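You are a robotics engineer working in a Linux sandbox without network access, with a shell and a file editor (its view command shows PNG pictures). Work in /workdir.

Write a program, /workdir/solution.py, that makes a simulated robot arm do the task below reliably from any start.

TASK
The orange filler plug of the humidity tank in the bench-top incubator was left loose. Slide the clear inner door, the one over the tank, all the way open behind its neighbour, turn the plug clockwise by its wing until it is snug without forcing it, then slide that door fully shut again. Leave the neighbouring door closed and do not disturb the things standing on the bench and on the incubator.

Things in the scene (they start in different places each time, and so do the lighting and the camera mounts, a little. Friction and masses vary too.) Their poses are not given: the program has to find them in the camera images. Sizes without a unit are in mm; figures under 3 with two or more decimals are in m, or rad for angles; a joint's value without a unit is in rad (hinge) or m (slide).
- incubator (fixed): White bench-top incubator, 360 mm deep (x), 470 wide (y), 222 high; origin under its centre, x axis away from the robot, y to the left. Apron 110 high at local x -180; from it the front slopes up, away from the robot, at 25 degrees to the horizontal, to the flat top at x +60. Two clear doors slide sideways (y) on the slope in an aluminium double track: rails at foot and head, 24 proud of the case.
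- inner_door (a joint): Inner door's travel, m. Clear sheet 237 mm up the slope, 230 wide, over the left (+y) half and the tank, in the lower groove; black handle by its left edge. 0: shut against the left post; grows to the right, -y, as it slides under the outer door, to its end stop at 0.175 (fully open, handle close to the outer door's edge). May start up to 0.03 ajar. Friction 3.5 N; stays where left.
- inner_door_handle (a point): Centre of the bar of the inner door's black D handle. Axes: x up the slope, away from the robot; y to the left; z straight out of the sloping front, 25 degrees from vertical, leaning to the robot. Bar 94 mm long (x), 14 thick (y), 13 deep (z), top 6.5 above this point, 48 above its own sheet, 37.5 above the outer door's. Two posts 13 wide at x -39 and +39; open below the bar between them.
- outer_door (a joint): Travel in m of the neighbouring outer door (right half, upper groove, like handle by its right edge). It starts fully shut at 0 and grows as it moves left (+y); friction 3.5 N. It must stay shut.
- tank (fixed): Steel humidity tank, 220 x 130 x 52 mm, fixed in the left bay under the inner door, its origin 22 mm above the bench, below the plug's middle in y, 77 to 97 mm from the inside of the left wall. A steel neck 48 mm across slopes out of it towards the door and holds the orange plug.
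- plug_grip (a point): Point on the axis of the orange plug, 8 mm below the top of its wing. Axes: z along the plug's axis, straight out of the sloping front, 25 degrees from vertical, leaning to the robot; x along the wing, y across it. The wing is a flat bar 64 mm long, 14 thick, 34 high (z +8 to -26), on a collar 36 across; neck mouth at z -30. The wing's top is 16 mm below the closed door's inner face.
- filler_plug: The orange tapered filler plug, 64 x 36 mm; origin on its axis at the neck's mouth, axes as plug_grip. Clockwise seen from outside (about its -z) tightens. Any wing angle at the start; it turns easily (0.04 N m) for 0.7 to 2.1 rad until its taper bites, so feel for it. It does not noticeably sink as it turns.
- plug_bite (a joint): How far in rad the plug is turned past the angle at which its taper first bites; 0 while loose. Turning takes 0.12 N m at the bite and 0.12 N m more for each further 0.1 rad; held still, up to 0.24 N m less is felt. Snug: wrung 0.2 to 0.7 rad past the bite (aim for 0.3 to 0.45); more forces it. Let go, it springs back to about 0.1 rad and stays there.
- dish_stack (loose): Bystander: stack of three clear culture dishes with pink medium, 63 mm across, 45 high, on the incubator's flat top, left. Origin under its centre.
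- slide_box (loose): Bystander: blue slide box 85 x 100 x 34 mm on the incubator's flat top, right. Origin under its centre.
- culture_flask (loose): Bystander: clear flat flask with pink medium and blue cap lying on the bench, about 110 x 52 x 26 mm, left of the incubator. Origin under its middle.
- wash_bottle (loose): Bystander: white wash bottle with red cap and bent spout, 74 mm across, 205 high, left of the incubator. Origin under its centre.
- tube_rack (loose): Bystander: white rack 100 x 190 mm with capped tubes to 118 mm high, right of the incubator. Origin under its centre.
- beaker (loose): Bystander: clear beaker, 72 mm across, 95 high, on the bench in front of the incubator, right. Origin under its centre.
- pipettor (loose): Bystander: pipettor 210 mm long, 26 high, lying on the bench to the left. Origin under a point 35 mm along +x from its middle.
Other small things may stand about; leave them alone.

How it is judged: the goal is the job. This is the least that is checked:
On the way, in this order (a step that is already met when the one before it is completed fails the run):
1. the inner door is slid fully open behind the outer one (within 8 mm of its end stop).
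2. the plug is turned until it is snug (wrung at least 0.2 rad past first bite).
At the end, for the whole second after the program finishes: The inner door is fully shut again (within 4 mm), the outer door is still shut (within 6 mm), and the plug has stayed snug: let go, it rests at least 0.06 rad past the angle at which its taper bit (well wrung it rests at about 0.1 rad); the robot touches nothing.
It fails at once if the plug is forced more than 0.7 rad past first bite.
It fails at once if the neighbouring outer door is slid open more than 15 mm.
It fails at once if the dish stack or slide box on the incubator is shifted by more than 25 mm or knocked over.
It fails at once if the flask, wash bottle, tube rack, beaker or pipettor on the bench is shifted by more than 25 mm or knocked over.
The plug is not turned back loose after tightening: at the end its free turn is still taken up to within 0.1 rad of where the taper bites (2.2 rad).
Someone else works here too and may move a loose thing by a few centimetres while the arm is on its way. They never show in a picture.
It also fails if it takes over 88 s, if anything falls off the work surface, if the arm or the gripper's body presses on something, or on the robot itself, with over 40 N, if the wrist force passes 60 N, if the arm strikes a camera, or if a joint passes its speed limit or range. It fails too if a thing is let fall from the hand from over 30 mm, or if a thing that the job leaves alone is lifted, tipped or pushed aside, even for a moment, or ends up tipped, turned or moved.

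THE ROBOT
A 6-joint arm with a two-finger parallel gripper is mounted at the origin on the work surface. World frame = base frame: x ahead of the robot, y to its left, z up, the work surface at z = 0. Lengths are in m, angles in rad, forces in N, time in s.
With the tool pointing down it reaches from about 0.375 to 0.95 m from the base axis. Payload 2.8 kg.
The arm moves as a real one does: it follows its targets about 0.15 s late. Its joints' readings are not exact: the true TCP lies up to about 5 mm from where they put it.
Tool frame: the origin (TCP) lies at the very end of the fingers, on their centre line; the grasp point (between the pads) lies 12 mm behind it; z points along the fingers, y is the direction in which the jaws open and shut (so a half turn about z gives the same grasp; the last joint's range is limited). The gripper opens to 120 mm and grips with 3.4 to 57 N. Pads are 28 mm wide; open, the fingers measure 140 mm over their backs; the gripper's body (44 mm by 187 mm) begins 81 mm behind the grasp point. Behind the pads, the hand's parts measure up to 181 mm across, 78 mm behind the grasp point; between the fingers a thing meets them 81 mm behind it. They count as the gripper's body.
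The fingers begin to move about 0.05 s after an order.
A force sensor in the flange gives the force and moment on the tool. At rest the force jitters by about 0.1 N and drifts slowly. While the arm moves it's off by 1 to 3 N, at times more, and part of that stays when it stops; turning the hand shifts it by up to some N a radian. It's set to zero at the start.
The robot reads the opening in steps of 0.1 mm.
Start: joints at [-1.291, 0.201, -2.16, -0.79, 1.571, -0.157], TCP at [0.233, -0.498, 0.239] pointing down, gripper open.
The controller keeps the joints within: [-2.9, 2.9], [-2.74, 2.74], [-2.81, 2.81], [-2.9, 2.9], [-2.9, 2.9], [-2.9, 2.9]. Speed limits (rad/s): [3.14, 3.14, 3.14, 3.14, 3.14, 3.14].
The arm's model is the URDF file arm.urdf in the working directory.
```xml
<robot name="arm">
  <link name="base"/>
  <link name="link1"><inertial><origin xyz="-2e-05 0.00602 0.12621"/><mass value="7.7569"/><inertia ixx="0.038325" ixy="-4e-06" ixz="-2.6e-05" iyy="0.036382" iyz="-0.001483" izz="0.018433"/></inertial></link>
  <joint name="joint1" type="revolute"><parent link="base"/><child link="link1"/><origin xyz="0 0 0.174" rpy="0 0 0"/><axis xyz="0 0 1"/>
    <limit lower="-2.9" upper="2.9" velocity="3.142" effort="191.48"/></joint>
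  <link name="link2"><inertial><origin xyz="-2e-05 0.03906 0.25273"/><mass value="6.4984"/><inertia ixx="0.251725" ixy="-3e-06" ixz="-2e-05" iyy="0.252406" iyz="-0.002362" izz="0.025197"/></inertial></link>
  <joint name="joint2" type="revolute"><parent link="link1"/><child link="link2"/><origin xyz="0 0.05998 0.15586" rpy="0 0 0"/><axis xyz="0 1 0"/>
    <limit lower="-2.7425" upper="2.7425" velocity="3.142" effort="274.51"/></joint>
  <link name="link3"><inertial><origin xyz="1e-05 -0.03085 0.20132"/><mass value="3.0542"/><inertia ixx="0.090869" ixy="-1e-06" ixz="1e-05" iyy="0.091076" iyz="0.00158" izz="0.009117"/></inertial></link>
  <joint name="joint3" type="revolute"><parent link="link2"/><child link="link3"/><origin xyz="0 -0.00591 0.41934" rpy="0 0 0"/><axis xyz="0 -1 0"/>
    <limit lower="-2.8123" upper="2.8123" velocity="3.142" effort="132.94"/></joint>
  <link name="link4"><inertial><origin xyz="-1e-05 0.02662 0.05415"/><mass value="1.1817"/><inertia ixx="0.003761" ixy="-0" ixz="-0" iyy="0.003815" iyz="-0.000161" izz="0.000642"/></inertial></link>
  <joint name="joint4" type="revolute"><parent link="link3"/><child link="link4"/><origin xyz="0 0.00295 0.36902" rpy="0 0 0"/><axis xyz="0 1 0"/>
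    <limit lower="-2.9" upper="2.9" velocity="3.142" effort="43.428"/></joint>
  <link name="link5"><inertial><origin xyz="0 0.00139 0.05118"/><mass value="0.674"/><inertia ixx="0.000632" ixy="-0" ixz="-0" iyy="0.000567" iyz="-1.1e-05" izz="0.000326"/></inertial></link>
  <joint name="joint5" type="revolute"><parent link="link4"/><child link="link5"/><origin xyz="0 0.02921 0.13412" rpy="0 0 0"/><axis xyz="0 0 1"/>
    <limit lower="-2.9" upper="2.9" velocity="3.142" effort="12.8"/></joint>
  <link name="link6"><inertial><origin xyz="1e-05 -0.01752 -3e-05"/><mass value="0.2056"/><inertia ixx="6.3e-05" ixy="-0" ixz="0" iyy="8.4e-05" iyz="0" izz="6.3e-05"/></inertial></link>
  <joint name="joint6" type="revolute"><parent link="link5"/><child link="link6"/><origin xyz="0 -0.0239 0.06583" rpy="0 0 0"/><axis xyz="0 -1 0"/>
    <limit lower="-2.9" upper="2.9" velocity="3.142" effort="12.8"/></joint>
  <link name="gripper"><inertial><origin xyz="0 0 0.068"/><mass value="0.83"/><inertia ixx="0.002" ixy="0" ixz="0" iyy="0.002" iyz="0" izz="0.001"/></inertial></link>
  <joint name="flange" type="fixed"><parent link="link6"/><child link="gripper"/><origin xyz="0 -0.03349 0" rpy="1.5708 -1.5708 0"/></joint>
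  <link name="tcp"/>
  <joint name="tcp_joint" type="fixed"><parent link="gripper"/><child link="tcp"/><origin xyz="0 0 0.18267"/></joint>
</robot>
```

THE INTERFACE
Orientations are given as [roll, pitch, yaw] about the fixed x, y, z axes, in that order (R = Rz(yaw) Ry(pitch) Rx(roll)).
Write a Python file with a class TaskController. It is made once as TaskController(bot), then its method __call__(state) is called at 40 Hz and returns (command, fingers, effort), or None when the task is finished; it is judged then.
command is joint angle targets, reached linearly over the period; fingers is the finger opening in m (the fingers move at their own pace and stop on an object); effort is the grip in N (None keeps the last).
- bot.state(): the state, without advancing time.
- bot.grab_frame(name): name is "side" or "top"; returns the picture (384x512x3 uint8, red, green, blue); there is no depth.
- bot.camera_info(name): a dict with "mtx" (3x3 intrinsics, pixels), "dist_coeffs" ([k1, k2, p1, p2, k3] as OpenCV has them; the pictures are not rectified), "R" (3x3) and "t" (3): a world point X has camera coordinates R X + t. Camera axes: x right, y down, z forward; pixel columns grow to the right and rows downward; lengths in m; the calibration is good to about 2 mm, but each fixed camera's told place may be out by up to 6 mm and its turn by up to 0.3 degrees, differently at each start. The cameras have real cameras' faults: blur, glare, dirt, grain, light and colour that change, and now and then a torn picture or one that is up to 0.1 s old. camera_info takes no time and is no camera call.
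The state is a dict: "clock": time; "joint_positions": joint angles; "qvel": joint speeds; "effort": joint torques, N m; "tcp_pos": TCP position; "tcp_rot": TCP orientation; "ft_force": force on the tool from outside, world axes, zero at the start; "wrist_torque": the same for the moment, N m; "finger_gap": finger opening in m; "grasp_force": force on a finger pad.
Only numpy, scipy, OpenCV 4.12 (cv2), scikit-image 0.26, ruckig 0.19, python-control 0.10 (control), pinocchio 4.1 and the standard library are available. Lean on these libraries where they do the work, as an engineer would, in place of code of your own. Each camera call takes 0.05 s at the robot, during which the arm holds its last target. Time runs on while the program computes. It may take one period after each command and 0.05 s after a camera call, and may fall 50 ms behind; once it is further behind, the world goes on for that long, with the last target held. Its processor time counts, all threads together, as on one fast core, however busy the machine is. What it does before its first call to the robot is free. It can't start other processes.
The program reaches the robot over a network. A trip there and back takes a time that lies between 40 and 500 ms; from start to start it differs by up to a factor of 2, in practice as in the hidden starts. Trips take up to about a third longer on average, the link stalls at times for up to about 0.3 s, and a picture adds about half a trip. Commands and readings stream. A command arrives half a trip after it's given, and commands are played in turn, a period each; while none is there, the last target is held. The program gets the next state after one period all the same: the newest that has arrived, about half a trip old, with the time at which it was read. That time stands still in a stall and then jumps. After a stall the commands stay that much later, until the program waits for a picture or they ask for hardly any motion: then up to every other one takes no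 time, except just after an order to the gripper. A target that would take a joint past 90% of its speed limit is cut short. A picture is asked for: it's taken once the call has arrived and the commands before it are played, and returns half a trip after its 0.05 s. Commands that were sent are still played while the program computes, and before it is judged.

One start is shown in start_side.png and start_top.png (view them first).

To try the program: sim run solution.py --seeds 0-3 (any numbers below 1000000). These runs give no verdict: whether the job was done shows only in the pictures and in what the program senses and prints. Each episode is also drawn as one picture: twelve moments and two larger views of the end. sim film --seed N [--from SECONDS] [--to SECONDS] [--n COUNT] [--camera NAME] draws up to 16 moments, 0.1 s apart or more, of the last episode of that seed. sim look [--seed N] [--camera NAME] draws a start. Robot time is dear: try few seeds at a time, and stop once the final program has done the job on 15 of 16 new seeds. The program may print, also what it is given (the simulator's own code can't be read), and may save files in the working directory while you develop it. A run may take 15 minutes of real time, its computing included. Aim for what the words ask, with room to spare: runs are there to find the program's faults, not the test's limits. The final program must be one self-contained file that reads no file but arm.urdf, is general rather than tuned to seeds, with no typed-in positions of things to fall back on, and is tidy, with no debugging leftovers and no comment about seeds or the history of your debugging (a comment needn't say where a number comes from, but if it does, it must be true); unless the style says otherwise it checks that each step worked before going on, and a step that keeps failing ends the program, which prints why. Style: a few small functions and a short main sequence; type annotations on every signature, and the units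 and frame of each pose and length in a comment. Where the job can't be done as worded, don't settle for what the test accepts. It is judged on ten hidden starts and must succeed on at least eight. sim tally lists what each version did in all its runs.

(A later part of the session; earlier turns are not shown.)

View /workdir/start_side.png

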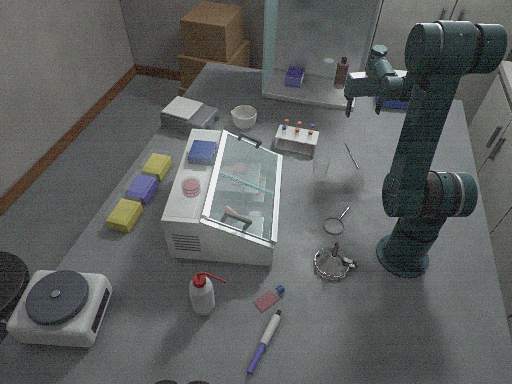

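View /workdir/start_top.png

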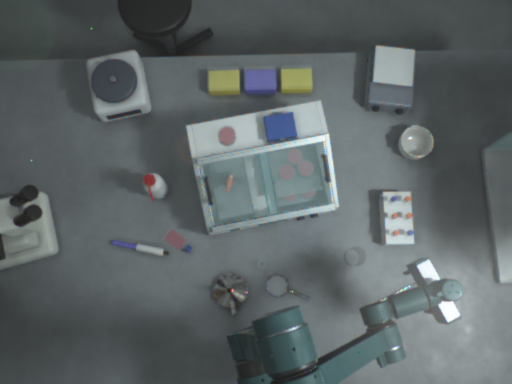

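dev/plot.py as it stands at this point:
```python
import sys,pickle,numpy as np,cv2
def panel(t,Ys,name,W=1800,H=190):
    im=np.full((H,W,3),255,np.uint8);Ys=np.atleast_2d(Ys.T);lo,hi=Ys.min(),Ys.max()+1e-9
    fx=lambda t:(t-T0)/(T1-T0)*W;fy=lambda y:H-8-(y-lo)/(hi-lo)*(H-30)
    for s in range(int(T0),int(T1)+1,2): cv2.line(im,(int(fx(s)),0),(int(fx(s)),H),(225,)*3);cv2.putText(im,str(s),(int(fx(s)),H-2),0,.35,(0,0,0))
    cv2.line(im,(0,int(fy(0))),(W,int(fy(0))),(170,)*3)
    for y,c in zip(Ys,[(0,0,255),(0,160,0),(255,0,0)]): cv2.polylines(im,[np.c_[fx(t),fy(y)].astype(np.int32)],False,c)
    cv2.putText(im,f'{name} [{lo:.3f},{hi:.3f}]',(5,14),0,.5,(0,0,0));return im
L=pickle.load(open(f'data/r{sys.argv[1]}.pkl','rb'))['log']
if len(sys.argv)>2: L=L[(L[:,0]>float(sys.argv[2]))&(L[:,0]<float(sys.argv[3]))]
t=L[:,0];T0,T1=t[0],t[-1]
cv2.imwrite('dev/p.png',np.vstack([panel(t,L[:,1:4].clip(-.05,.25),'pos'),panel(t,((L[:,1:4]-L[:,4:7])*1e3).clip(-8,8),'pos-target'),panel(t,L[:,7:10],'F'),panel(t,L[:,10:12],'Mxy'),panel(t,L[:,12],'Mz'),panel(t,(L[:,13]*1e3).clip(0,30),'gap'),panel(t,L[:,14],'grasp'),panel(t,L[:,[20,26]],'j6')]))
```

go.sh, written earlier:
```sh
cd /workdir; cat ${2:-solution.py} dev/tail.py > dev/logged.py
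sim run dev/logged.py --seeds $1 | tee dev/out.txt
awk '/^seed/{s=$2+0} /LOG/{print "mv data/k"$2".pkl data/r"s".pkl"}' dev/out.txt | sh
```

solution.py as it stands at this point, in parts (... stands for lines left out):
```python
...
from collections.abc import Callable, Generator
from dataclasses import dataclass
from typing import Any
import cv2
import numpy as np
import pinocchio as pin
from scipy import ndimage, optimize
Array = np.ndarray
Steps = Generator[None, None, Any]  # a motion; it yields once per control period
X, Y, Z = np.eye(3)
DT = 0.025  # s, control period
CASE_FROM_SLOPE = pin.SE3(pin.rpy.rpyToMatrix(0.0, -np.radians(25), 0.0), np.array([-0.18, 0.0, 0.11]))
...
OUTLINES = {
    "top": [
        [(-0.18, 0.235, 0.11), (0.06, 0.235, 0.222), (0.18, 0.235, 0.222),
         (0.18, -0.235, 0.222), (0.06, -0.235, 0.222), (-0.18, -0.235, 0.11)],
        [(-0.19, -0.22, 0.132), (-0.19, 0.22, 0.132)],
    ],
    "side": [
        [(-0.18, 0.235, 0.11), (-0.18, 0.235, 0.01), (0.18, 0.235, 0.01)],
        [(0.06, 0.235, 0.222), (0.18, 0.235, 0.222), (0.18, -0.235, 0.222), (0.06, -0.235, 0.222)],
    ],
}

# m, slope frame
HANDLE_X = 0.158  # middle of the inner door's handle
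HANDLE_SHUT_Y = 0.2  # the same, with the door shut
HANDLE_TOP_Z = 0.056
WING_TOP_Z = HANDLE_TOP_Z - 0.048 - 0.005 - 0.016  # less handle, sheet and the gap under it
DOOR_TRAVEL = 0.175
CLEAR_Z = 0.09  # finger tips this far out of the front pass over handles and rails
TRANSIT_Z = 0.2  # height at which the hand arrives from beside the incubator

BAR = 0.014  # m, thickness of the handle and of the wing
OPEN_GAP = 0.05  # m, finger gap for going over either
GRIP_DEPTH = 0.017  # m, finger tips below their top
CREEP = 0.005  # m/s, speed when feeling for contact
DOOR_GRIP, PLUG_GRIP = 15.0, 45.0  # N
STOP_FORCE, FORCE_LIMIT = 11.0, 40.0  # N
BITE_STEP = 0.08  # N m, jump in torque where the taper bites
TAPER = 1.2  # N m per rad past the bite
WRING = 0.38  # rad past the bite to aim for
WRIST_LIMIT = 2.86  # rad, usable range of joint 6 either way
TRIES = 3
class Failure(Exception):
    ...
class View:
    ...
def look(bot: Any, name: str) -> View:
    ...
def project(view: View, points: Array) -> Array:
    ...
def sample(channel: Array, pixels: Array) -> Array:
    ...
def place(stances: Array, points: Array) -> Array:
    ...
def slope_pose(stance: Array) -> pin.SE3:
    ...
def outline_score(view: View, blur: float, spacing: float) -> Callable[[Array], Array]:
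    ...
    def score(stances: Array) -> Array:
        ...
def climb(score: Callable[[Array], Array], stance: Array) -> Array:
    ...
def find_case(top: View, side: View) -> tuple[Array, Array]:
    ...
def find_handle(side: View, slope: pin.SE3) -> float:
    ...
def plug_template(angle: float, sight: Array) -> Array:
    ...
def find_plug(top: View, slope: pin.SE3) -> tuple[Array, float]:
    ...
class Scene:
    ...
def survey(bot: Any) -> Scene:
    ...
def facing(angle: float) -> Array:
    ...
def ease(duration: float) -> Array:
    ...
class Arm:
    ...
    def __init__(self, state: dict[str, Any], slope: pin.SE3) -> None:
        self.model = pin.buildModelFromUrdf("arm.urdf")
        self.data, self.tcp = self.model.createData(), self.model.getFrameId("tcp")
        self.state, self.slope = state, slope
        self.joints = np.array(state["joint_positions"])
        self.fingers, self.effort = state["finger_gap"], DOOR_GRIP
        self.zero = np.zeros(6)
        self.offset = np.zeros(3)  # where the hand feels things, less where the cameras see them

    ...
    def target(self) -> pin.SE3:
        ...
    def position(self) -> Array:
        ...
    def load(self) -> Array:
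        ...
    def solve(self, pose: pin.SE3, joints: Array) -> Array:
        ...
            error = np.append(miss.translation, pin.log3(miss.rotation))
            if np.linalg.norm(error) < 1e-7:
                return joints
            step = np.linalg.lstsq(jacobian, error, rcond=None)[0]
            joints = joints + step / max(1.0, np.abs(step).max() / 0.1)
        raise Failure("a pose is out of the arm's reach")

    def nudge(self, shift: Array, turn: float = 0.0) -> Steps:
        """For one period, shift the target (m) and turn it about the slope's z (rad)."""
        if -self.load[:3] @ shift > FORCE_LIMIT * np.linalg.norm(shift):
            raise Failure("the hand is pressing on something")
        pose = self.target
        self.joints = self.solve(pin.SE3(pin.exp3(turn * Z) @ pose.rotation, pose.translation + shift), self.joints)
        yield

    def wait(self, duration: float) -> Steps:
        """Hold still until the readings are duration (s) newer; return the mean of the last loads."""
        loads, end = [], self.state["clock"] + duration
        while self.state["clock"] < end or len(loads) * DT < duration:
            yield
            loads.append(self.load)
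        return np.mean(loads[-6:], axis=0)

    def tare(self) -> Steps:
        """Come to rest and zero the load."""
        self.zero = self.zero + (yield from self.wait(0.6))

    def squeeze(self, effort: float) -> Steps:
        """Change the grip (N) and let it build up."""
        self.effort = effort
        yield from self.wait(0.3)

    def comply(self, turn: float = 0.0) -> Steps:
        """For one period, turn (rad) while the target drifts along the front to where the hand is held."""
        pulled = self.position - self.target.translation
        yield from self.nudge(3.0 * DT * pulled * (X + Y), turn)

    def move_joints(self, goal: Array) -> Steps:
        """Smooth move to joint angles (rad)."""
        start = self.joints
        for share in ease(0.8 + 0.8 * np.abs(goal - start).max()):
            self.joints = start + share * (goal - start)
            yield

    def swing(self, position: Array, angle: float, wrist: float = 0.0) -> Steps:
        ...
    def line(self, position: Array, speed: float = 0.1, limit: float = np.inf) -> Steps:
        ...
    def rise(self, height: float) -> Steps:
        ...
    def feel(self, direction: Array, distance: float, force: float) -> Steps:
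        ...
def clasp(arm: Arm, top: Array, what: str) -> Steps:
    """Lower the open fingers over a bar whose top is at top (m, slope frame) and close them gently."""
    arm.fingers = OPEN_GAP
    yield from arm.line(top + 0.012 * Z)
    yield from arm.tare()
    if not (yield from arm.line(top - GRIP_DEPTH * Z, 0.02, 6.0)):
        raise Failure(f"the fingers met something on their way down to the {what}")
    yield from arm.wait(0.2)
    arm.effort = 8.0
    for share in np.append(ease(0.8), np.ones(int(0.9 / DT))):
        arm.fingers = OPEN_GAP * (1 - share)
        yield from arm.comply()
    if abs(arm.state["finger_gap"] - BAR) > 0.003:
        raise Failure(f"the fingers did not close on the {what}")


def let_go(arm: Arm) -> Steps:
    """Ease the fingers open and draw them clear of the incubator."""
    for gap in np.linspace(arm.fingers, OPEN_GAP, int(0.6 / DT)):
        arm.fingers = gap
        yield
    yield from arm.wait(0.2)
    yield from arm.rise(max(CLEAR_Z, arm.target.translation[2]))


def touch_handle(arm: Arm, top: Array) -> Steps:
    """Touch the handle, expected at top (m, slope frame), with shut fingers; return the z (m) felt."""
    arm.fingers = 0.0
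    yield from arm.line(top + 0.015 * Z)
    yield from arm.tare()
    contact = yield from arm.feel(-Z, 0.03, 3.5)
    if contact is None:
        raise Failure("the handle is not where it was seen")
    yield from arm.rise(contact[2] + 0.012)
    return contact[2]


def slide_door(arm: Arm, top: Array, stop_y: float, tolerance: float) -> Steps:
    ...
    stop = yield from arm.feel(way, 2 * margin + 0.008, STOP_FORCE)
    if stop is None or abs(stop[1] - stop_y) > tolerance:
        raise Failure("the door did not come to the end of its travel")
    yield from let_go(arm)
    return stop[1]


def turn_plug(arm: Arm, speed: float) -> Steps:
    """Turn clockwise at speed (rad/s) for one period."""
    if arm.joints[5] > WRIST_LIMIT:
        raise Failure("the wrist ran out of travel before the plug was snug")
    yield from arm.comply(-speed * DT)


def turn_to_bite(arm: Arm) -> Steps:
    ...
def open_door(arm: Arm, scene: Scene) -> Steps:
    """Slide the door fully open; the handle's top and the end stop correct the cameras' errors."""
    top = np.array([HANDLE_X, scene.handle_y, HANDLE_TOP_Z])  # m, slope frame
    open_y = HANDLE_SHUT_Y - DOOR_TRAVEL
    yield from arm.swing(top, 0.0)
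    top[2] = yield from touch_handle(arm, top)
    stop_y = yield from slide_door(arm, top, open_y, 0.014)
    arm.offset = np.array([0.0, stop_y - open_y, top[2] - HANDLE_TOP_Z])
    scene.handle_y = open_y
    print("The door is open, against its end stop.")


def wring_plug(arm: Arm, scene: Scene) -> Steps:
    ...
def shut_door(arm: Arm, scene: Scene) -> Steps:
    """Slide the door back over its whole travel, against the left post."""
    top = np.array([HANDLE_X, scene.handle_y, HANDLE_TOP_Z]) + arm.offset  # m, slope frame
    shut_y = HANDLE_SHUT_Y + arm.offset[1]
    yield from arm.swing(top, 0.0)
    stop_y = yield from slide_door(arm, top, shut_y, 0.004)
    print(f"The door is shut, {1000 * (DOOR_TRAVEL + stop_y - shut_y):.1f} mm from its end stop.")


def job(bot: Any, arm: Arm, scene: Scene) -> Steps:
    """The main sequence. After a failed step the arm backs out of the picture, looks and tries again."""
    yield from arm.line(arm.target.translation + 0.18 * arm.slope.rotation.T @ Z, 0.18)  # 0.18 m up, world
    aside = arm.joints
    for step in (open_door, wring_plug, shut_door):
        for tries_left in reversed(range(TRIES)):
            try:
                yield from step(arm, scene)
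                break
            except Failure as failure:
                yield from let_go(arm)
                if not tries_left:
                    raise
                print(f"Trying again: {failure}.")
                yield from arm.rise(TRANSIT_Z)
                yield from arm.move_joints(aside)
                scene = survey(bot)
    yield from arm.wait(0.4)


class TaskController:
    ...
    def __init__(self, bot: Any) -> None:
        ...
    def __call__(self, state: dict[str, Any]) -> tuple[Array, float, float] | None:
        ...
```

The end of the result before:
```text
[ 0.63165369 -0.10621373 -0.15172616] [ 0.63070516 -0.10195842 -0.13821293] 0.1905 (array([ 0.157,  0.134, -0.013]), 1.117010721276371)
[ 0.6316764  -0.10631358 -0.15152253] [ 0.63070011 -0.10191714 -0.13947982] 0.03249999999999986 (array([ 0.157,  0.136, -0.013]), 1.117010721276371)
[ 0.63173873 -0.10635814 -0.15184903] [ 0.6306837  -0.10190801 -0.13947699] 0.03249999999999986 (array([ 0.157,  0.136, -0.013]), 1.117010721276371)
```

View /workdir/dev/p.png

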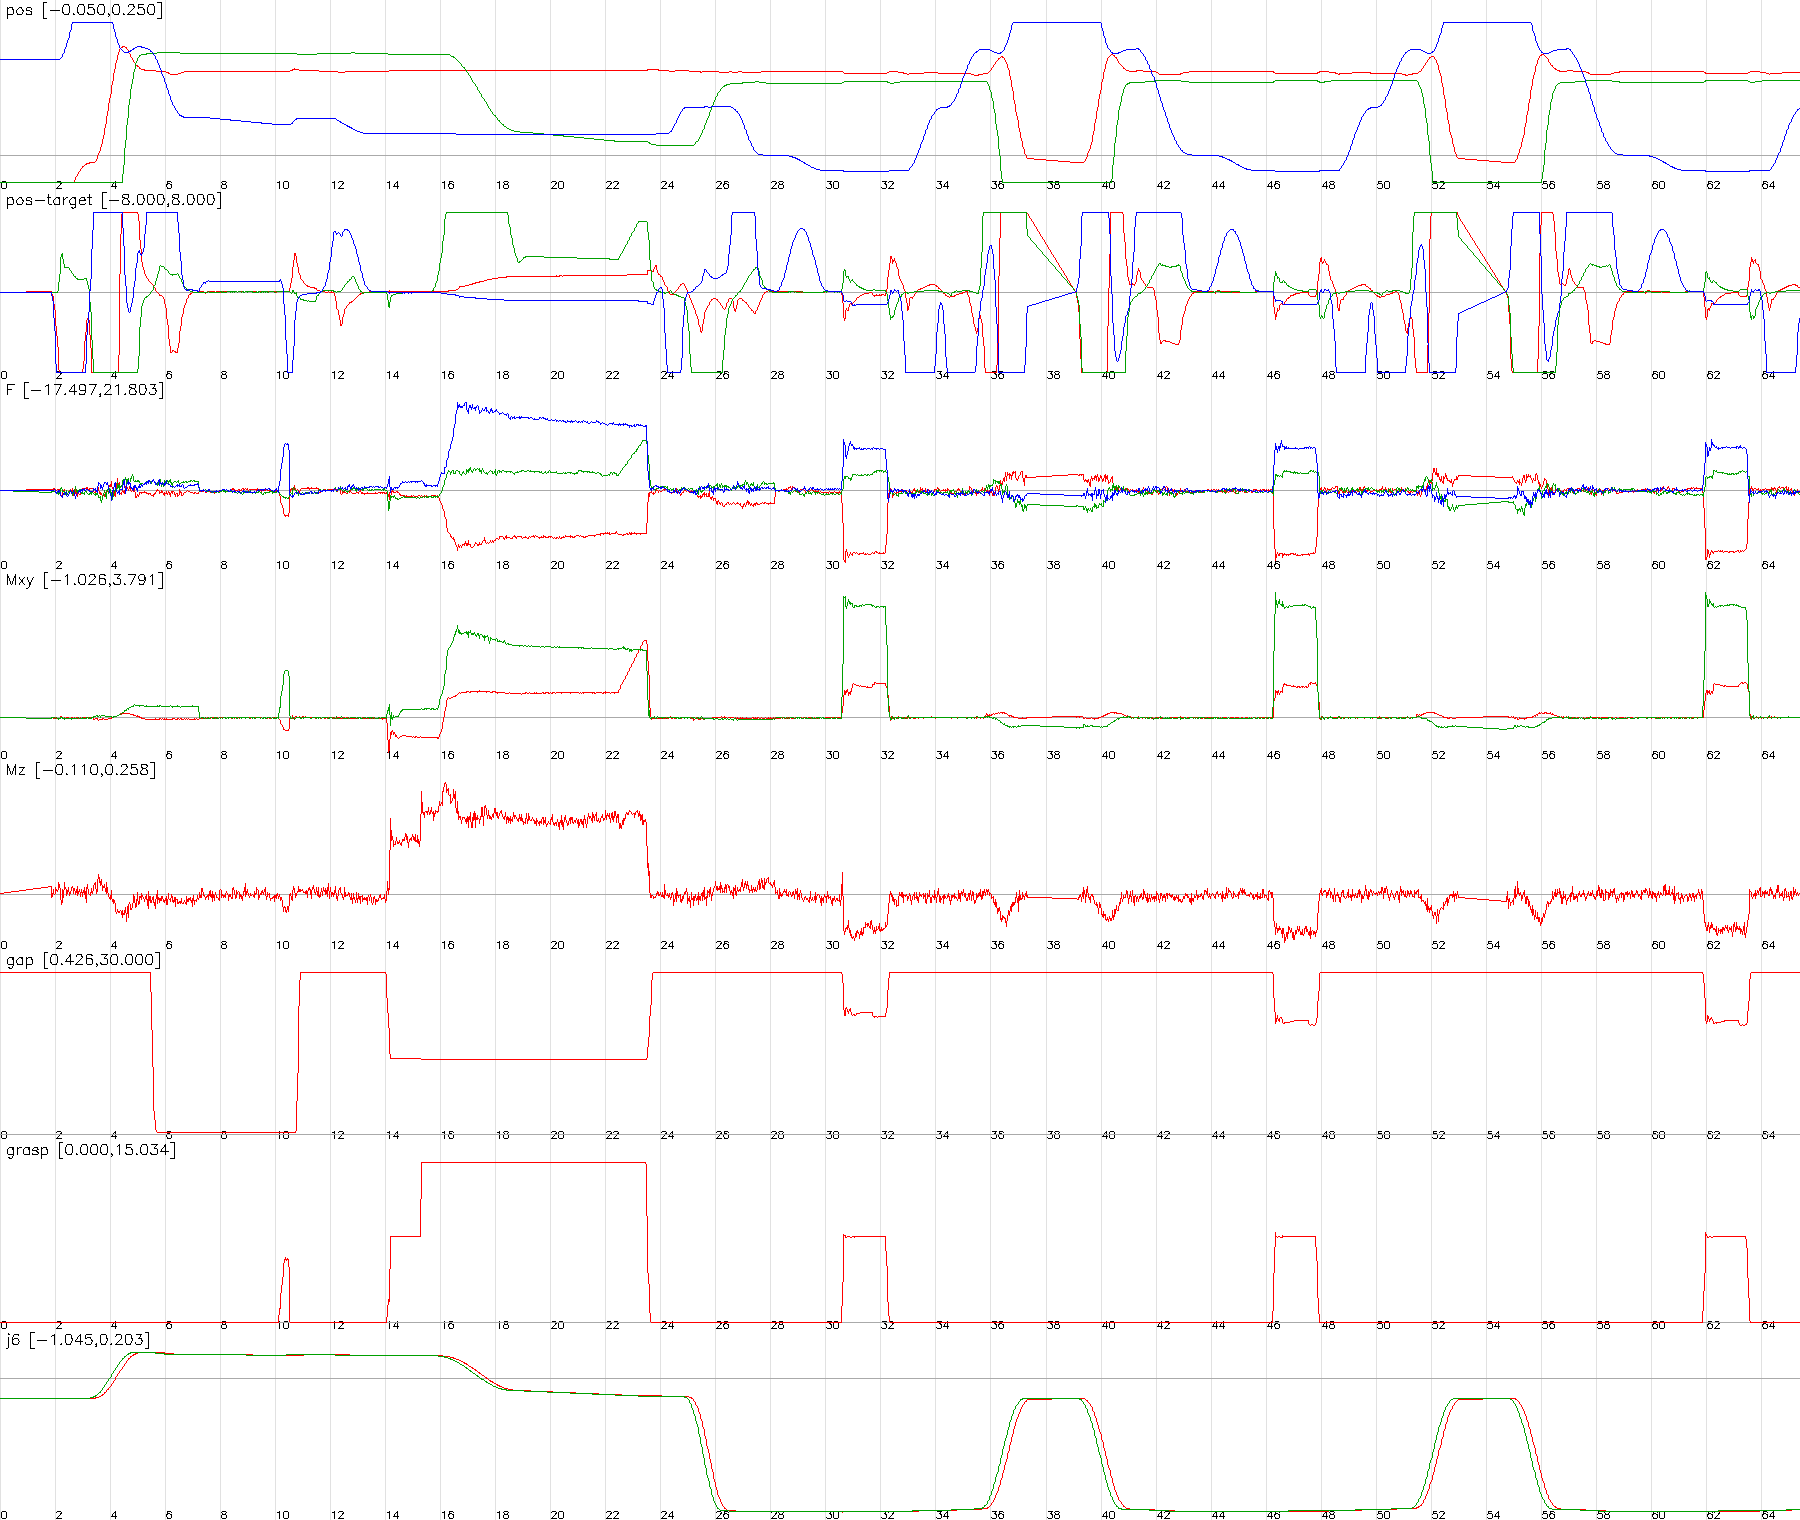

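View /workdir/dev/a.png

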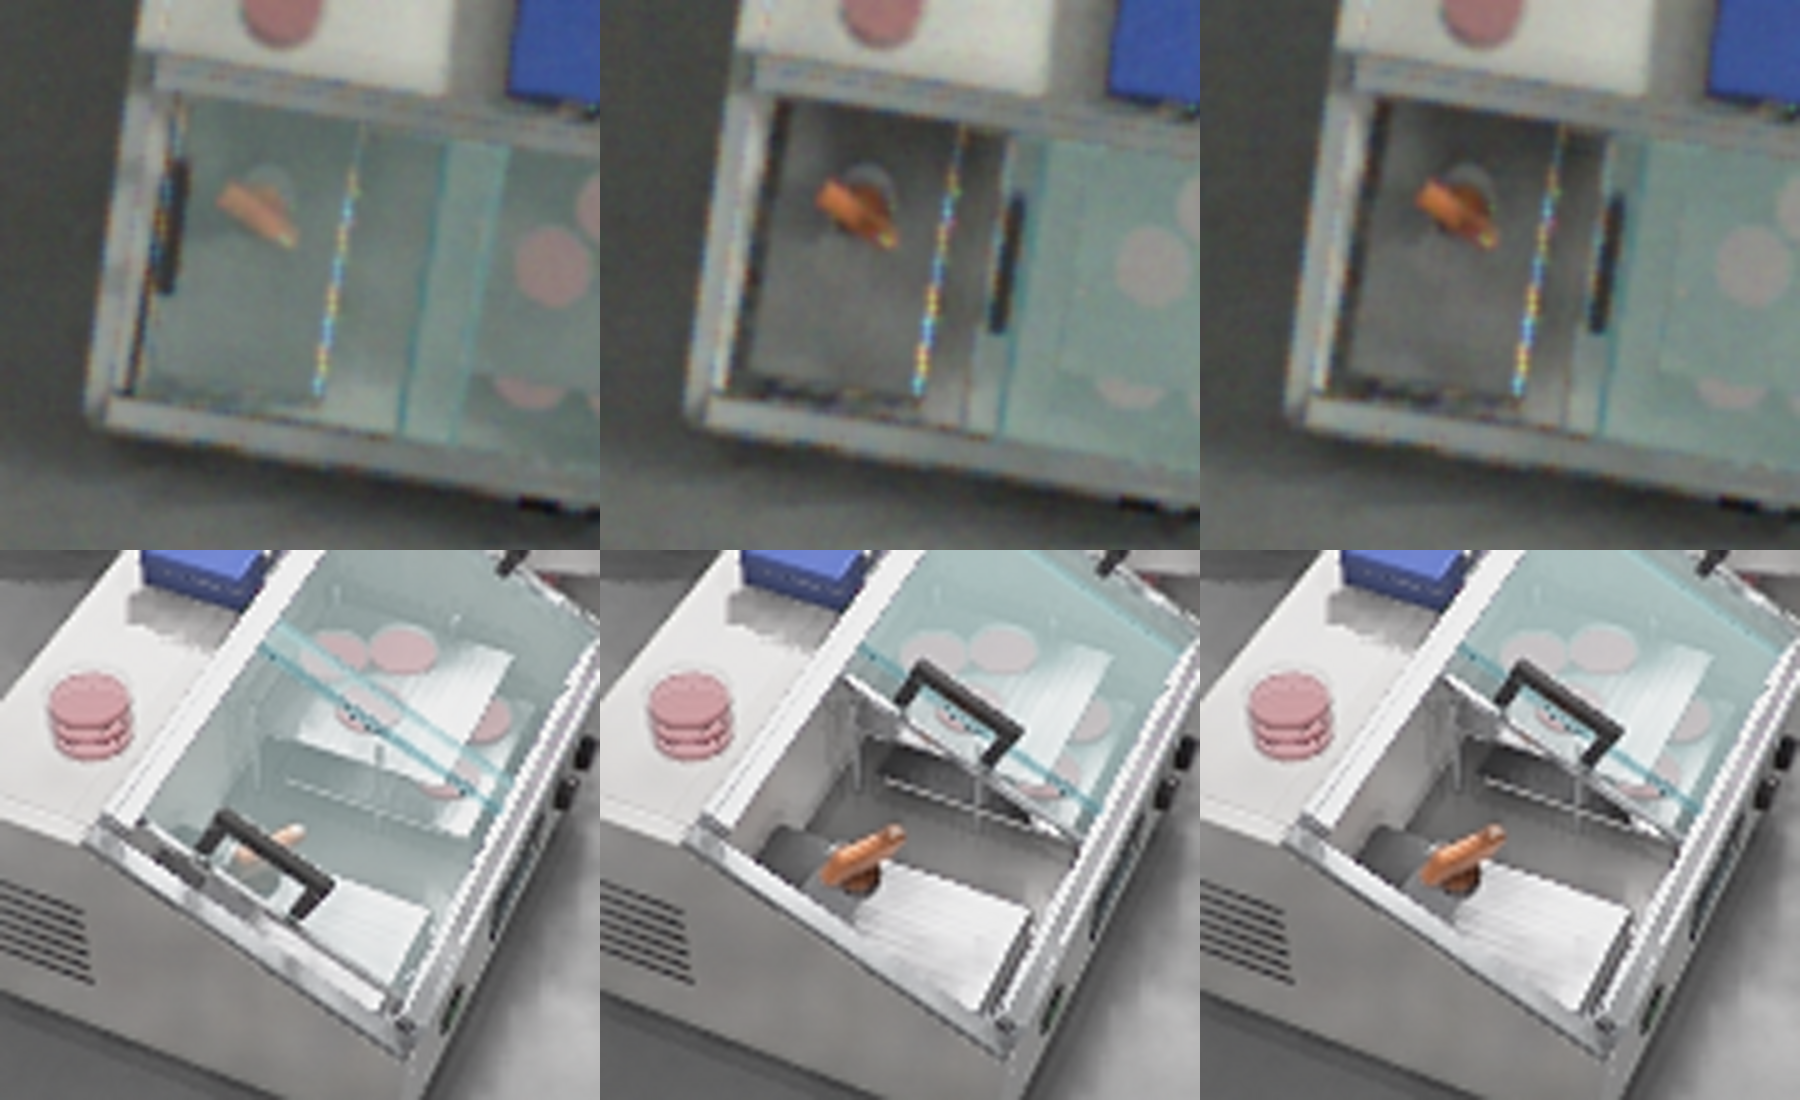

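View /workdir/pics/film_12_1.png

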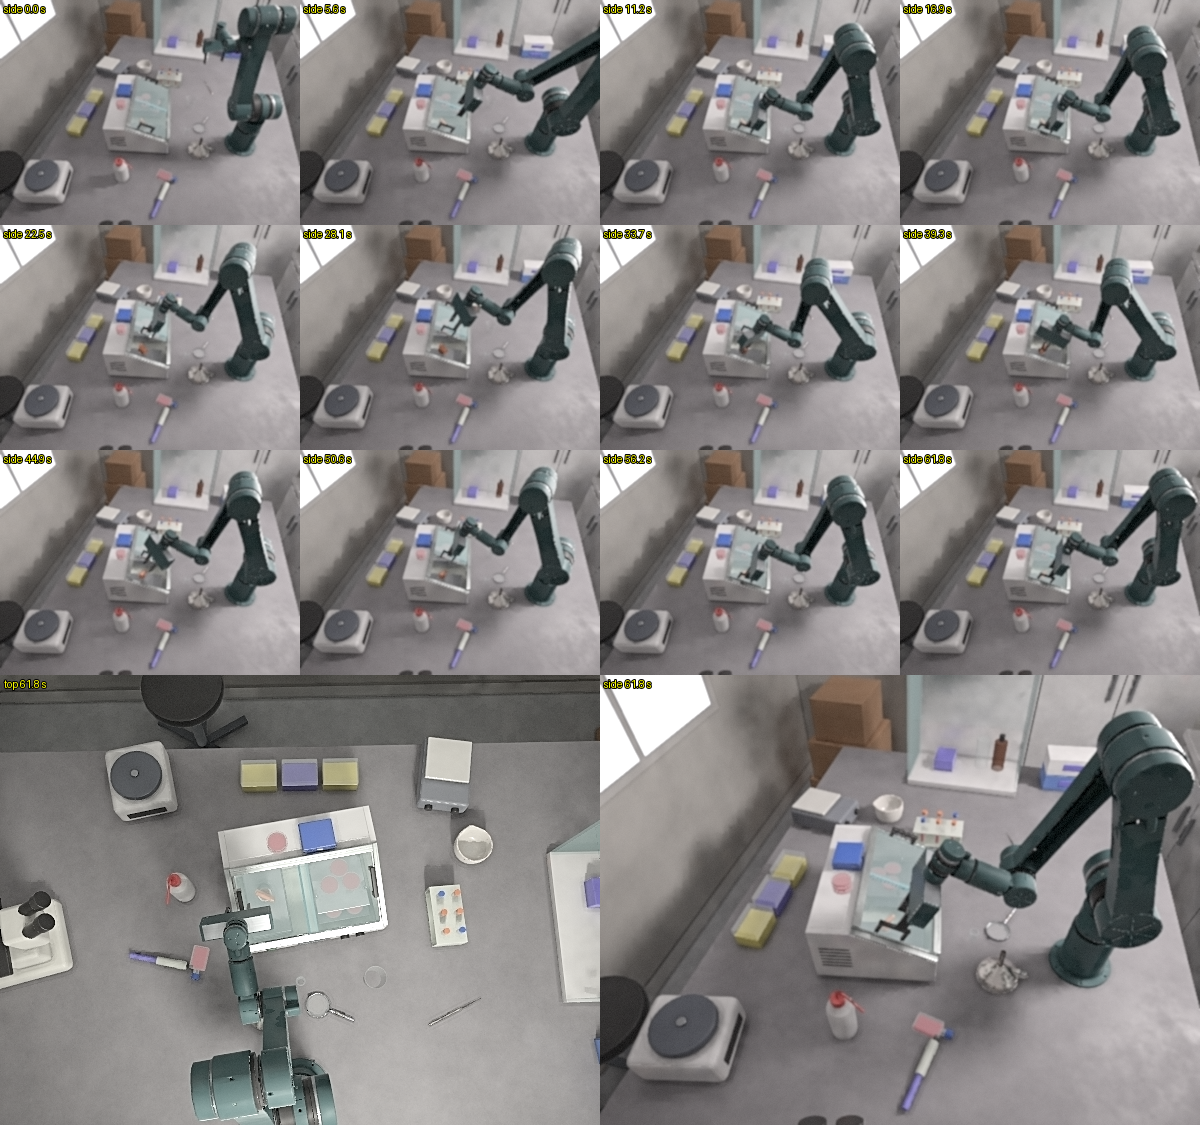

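```bash
cd /workdir; python3 - <<'E'
s=open('solution.py').read()
def rep(a,b):
    global s
    assert s.count(a)==1,a
    s=s.replace(a,b)
def span(a,b,t):
    global s
    i=s.index(a);j=s.index(b,i);s=s[:i]+t+s[j:]
rep("HANDLE_SHUT_Y = 0.2 ","HANDLE_SHUT_Y = 0.203 ")
rep("HANDLE_X = 0.158","HANDLE_X = 0.157")
rep("CREEP = 0.005  # m/s, speed when feeling for contact\n","GIVE = 0.0004  # m/s of yielding per N on the fingers\nLEVER = 0.19  # m, roughly from the force sensor to the pads\n")
rep("        self.offset =","        self.soft = np.zeros(3)  # 1 for each axis along which the hand yields\n        self.offset =")
span("    def nudge(","    def wait(",'''    def nudge(self, shift: Array, turn: float = 0.0) -> Steps:
        """For one period, shift the target (m), turn it about the slope's z (rad) and yield along the soft axes."""
        pose, load = self.target, self.load
        if -load[:3] @ shift > FORCE_LIMIT * np.linalg.norm(shift):
            raise Failure("the hand is pressing on something")
        # Side forces are taken from the moments, whose zero shifts far less as the hand turns.
        force = np.array([-load[4] / LEVER, load[3] / LEVER, load[2]])
        give = self.soft * (GIVE * force + 3.0 * (self.position - pose.translation)) * DT
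        goal = pin.SE3(pin.exp3(turn * Z) @ pose.rotation, pose.translation + shift + give)
        self.joints = self.solve(goal, self.joints)
        yield

''')
span("    def comply(","    def move_joints(","")
span("    def feel(","\n\n# ----",'''    def feel(self, direction: Array, distance: float, speed: float, force: float, what: str) -> Steps:
        """Creep at speed (m/s), at most distance (m), until force (N) resists; return the TCP position (m)."""
        for _ in range(int(distance / (speed * DT))):
            if -self.load[:3] @ direction > force:
                return self.position
            yield from self.nudge(direction * speed * DT)
        raise Failure(f"the {what} was not felt where it should be")
''')
span("    arm.effort = 8.0","def let_go(",'''    arm.effort, arm.soft = 8.0, X + Y + Z
    for share in ease(0.8):
        arm.fingers = OPEN_GAP * (1 - share)
        yield from arm.nudge(np.zeros(3))
    for time in np.arange(0.0, 4.0, DT):
        yield from arm.nudge(np.zeros(3))
        if time > 0.7 and abs(arm.state["finger_gap"] - BAR) < 0.001:
            return
    raise Failure(f"the fingers did not close on the {what}")


''')
rep('''clear of the incubator."""
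''','''clear of the incubator."""
    arm.soft = np.zeros(3)
''')
span("def touch_handle(","def turn_plug(",'''def touch(arm: Arm, expected: Array, direction: Array) -> Steps:
    """Touch the handle near the expected TCP position and back off; return the position felt (m, slope frame)."""
    yield from arm.line(expected - 0.016 * direction)
    yield from arm.tare()
    contact = yield from arm.feel(direction, 0.034, 0.006, 4.0, "handle")
    yield from arm.line(contact - 0.008 * direction)
    return contact


def locate_handle(arm: Arm, top: Array) -> Steps:
    """Correct z and x of the handle's top (m, slope frame) by touching it and its near end with shut fingers."""
    arm.fingers = 0.0
    top = top + Z * ((yield from touch(arm, top, -Z)) - top)
    end = top - (0.047 + 0.014) * X - 0.01 * Z  # half the bar and half a pad down the slope
    yield from arm.line(end - 0.016 * X + 0.02 * Z)
    top = top + X * ((yield from touch(arm, end, X)) - end)
    yield from arm.rise(top[2] + 0.012)
    return top


def slide_door(arm: Arm, top: Array, way: Array, stop_y: float, tolerance: float) -> Steps:
    """Slide the handle from top along way to a stop within tolerance of stop_y; return its y (m, slope frame)."""
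    yield from clasp(arm, top, "handle")
    yield from arm.squeeze(DOOR_GRIP)
    arm.soft = X + Z
    margin = tolerance + 0.002
    yield from arm.line(arm.target.translation + (stop_y - arm.position[1]) * Y - margin * way, 0.06, STOP_FORCE)
    stop = yield from arm.feel(way, 2 * margin + 0.015, 0.01, STOP_FORCE, "door's stop")
    if abs(stop[1] - stop_y) > tolerance:
        raise Failure("the door did not stop at the end of its travel")
    yield from let_go(arm)
    return stop[1]


''')
rep("arm.comply(-speed * DT)","arm.nudge(np.zeros(3), -speed * DT)")
span("    top[2] = yield from touch_handle","    scene.handle_y =",'''    top = yield from locate_handle(arm, top)
    stop_y = yield from slide_door(arm, top, -Y, open_y, 0.016)
    arm.offset = np.array([top[0] - HANDLE_X, stop_y - open_y, top[2] - HANDLE_TOP_Z])
''')
rep("top, shut_y, 0.004","top, Y, shut_y, 0.003")
rep("                yield from arm.move_joints(aside)\n","                yield from arm.move_joints(aside)\n                yield from arm.tare()\n")
open('solution.py','w').write(s)
E
cat > dev/stat.py <<'E'
import sys,pickle,numpy as np
np.set_printoptions(suppress=True,precision=1,linewidth=200)
for s in sys.argv[1:]:
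    L=pickle.load(open(f'data/r{s}.pkl','rb'))['log'];g=np.where(L[:,14]>40)[0]
    if not len(g): print(s,'no grip');continue
    i=np.where(L[:g[0],13]>.045)[0][-1];e=g[-1]-3;r=e+np.argmax(L[e:,13]>.04)
    door=(abs(L[:,14]-15)<1)&(L[:,3]>.02);mid=door&(L[:,2]>.05)&(L[:,2]<.17)
    print(s,'plug axis - aim mm',(L[e,1:4]-L[i,1:4])*1e3,'j6 %.2f..%.2f'%(L[i,20],L[e,20]),'released Nm %.2f'%(L[e-8:e,12].mean()-L[r:r+8,12].mean()),'side N %.1f'%(np.linalg.norm(L[g,10:12],axis=1).max()/.19),'door F',abs(L[door,7:10]).max(0),'drag %.1f'%abs(L[mid,8]).max())
E
bash dev/go.sh 2-5; python3 dev/stat.py 2 3 4 5; python3 dev/plot.py 2
```

View /workdir/dev/p.png

```text
seed 2: ran (58.0 s, 0.75 s of it while the program computed)
  peaks (forces smoothed over 0.04 s; joint_speed as a share of its limit): {'wrist_N': 17.61, 'joint_speed': 0.42}
  printed:
    The door is open, against its end stop.
    The plug is snug: wrung 0.37 rad past its bite (0.32 rad by the torque).
    The door is shut, 174.5 mm from its end stop.
    offset [-0.0101 -0.0019  0.0013]
    LOG 0.02667
seed 3: ran (58.02 s, 0.77 s of it while the program computed)
  peaks (forces smoothed over 0.04 s; joint_speed as a share of its limit): {'wrist_N': 23.84, 'joint_speed': 0.41}
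  printed:
    The door is open, against its end stop.
    The plug is snug: wrung 0.38 rad past its bite (0.34 rad by the torque).
    The door is shut, 174.6 mm from its end stop.
    offset [-0.0048  0.006  -0.0008]
    LOG 0.00603
seed 4: ran (61.44 s, 0.68 s of it while the program computed)
  peaks (forces smoothed over 0.04 s; joint_speed as a share of its limit): {'wrist_N': 17.35, 'joint_speed': 0.44}
  printed:
    The door is open, against its end stop.
    The plug is snug: wrung 0.38 rad past its bite (0.32 rad by the torque).
    The door is shut, 174.6 mm from its end stop.
    offset [-0.0005 -0.0016 -0.0032]
    LOG 0.03494
seed 5: ran (58.94 s, 0.73 s of it while the program computed)
  peaks (forces smoothed over 0.04 s; joint_speed as a share of its limit): {'wrist_N': 18.66, 'joint_speed': 0.41}
  printed:
    The door is open, against its end stop.
    The plug is snug: wrung 0.37 rad past its bite (0.31 rad by the torque).
    The door is shut, 174.6 mm from its end stop.
    offset [-0.0037 -0.0007 -0.0013]
    LOG 0.00677
seed 2 drawn, picture: /workdir/pics/film_16_2.png
seed 3 drawn, picture: /workdir/pics/film_16_3.png
seed 4 drawn, picture: /workdir/pics/film_16_4.png
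seed 5 drawn, picture: /workdir/pics/film_16_5.png
4 run
2 plug axis - aim mm [-1.8  3.3 -0.2] j6 -1.05..0.56 released Nm 0.56 side N 12.2 door F [ 7.3 14.3 14.1] drag 5.7
3 plug axis - aim mm [-1.7  1.6  0. ] j6 -1.49..-0.07 released Nm 0.56 side N 6.3 door F [15.4 14.1 21.5] drag 5.6
4 plug axis - aim mm [-0.1  1.5  0. ] j6 -1.78..-0.04 released Nm 0.54 side N 10.6 door F [13.9 14.3 12.1] drag 5.6
5 plug axis - aim mm [ 0.8  0.8 -0.1] j6 -1.26..0.25 released Nm 0.55 side N 9.7 door F [10.9 16.9 12.7] drag 5.4
```

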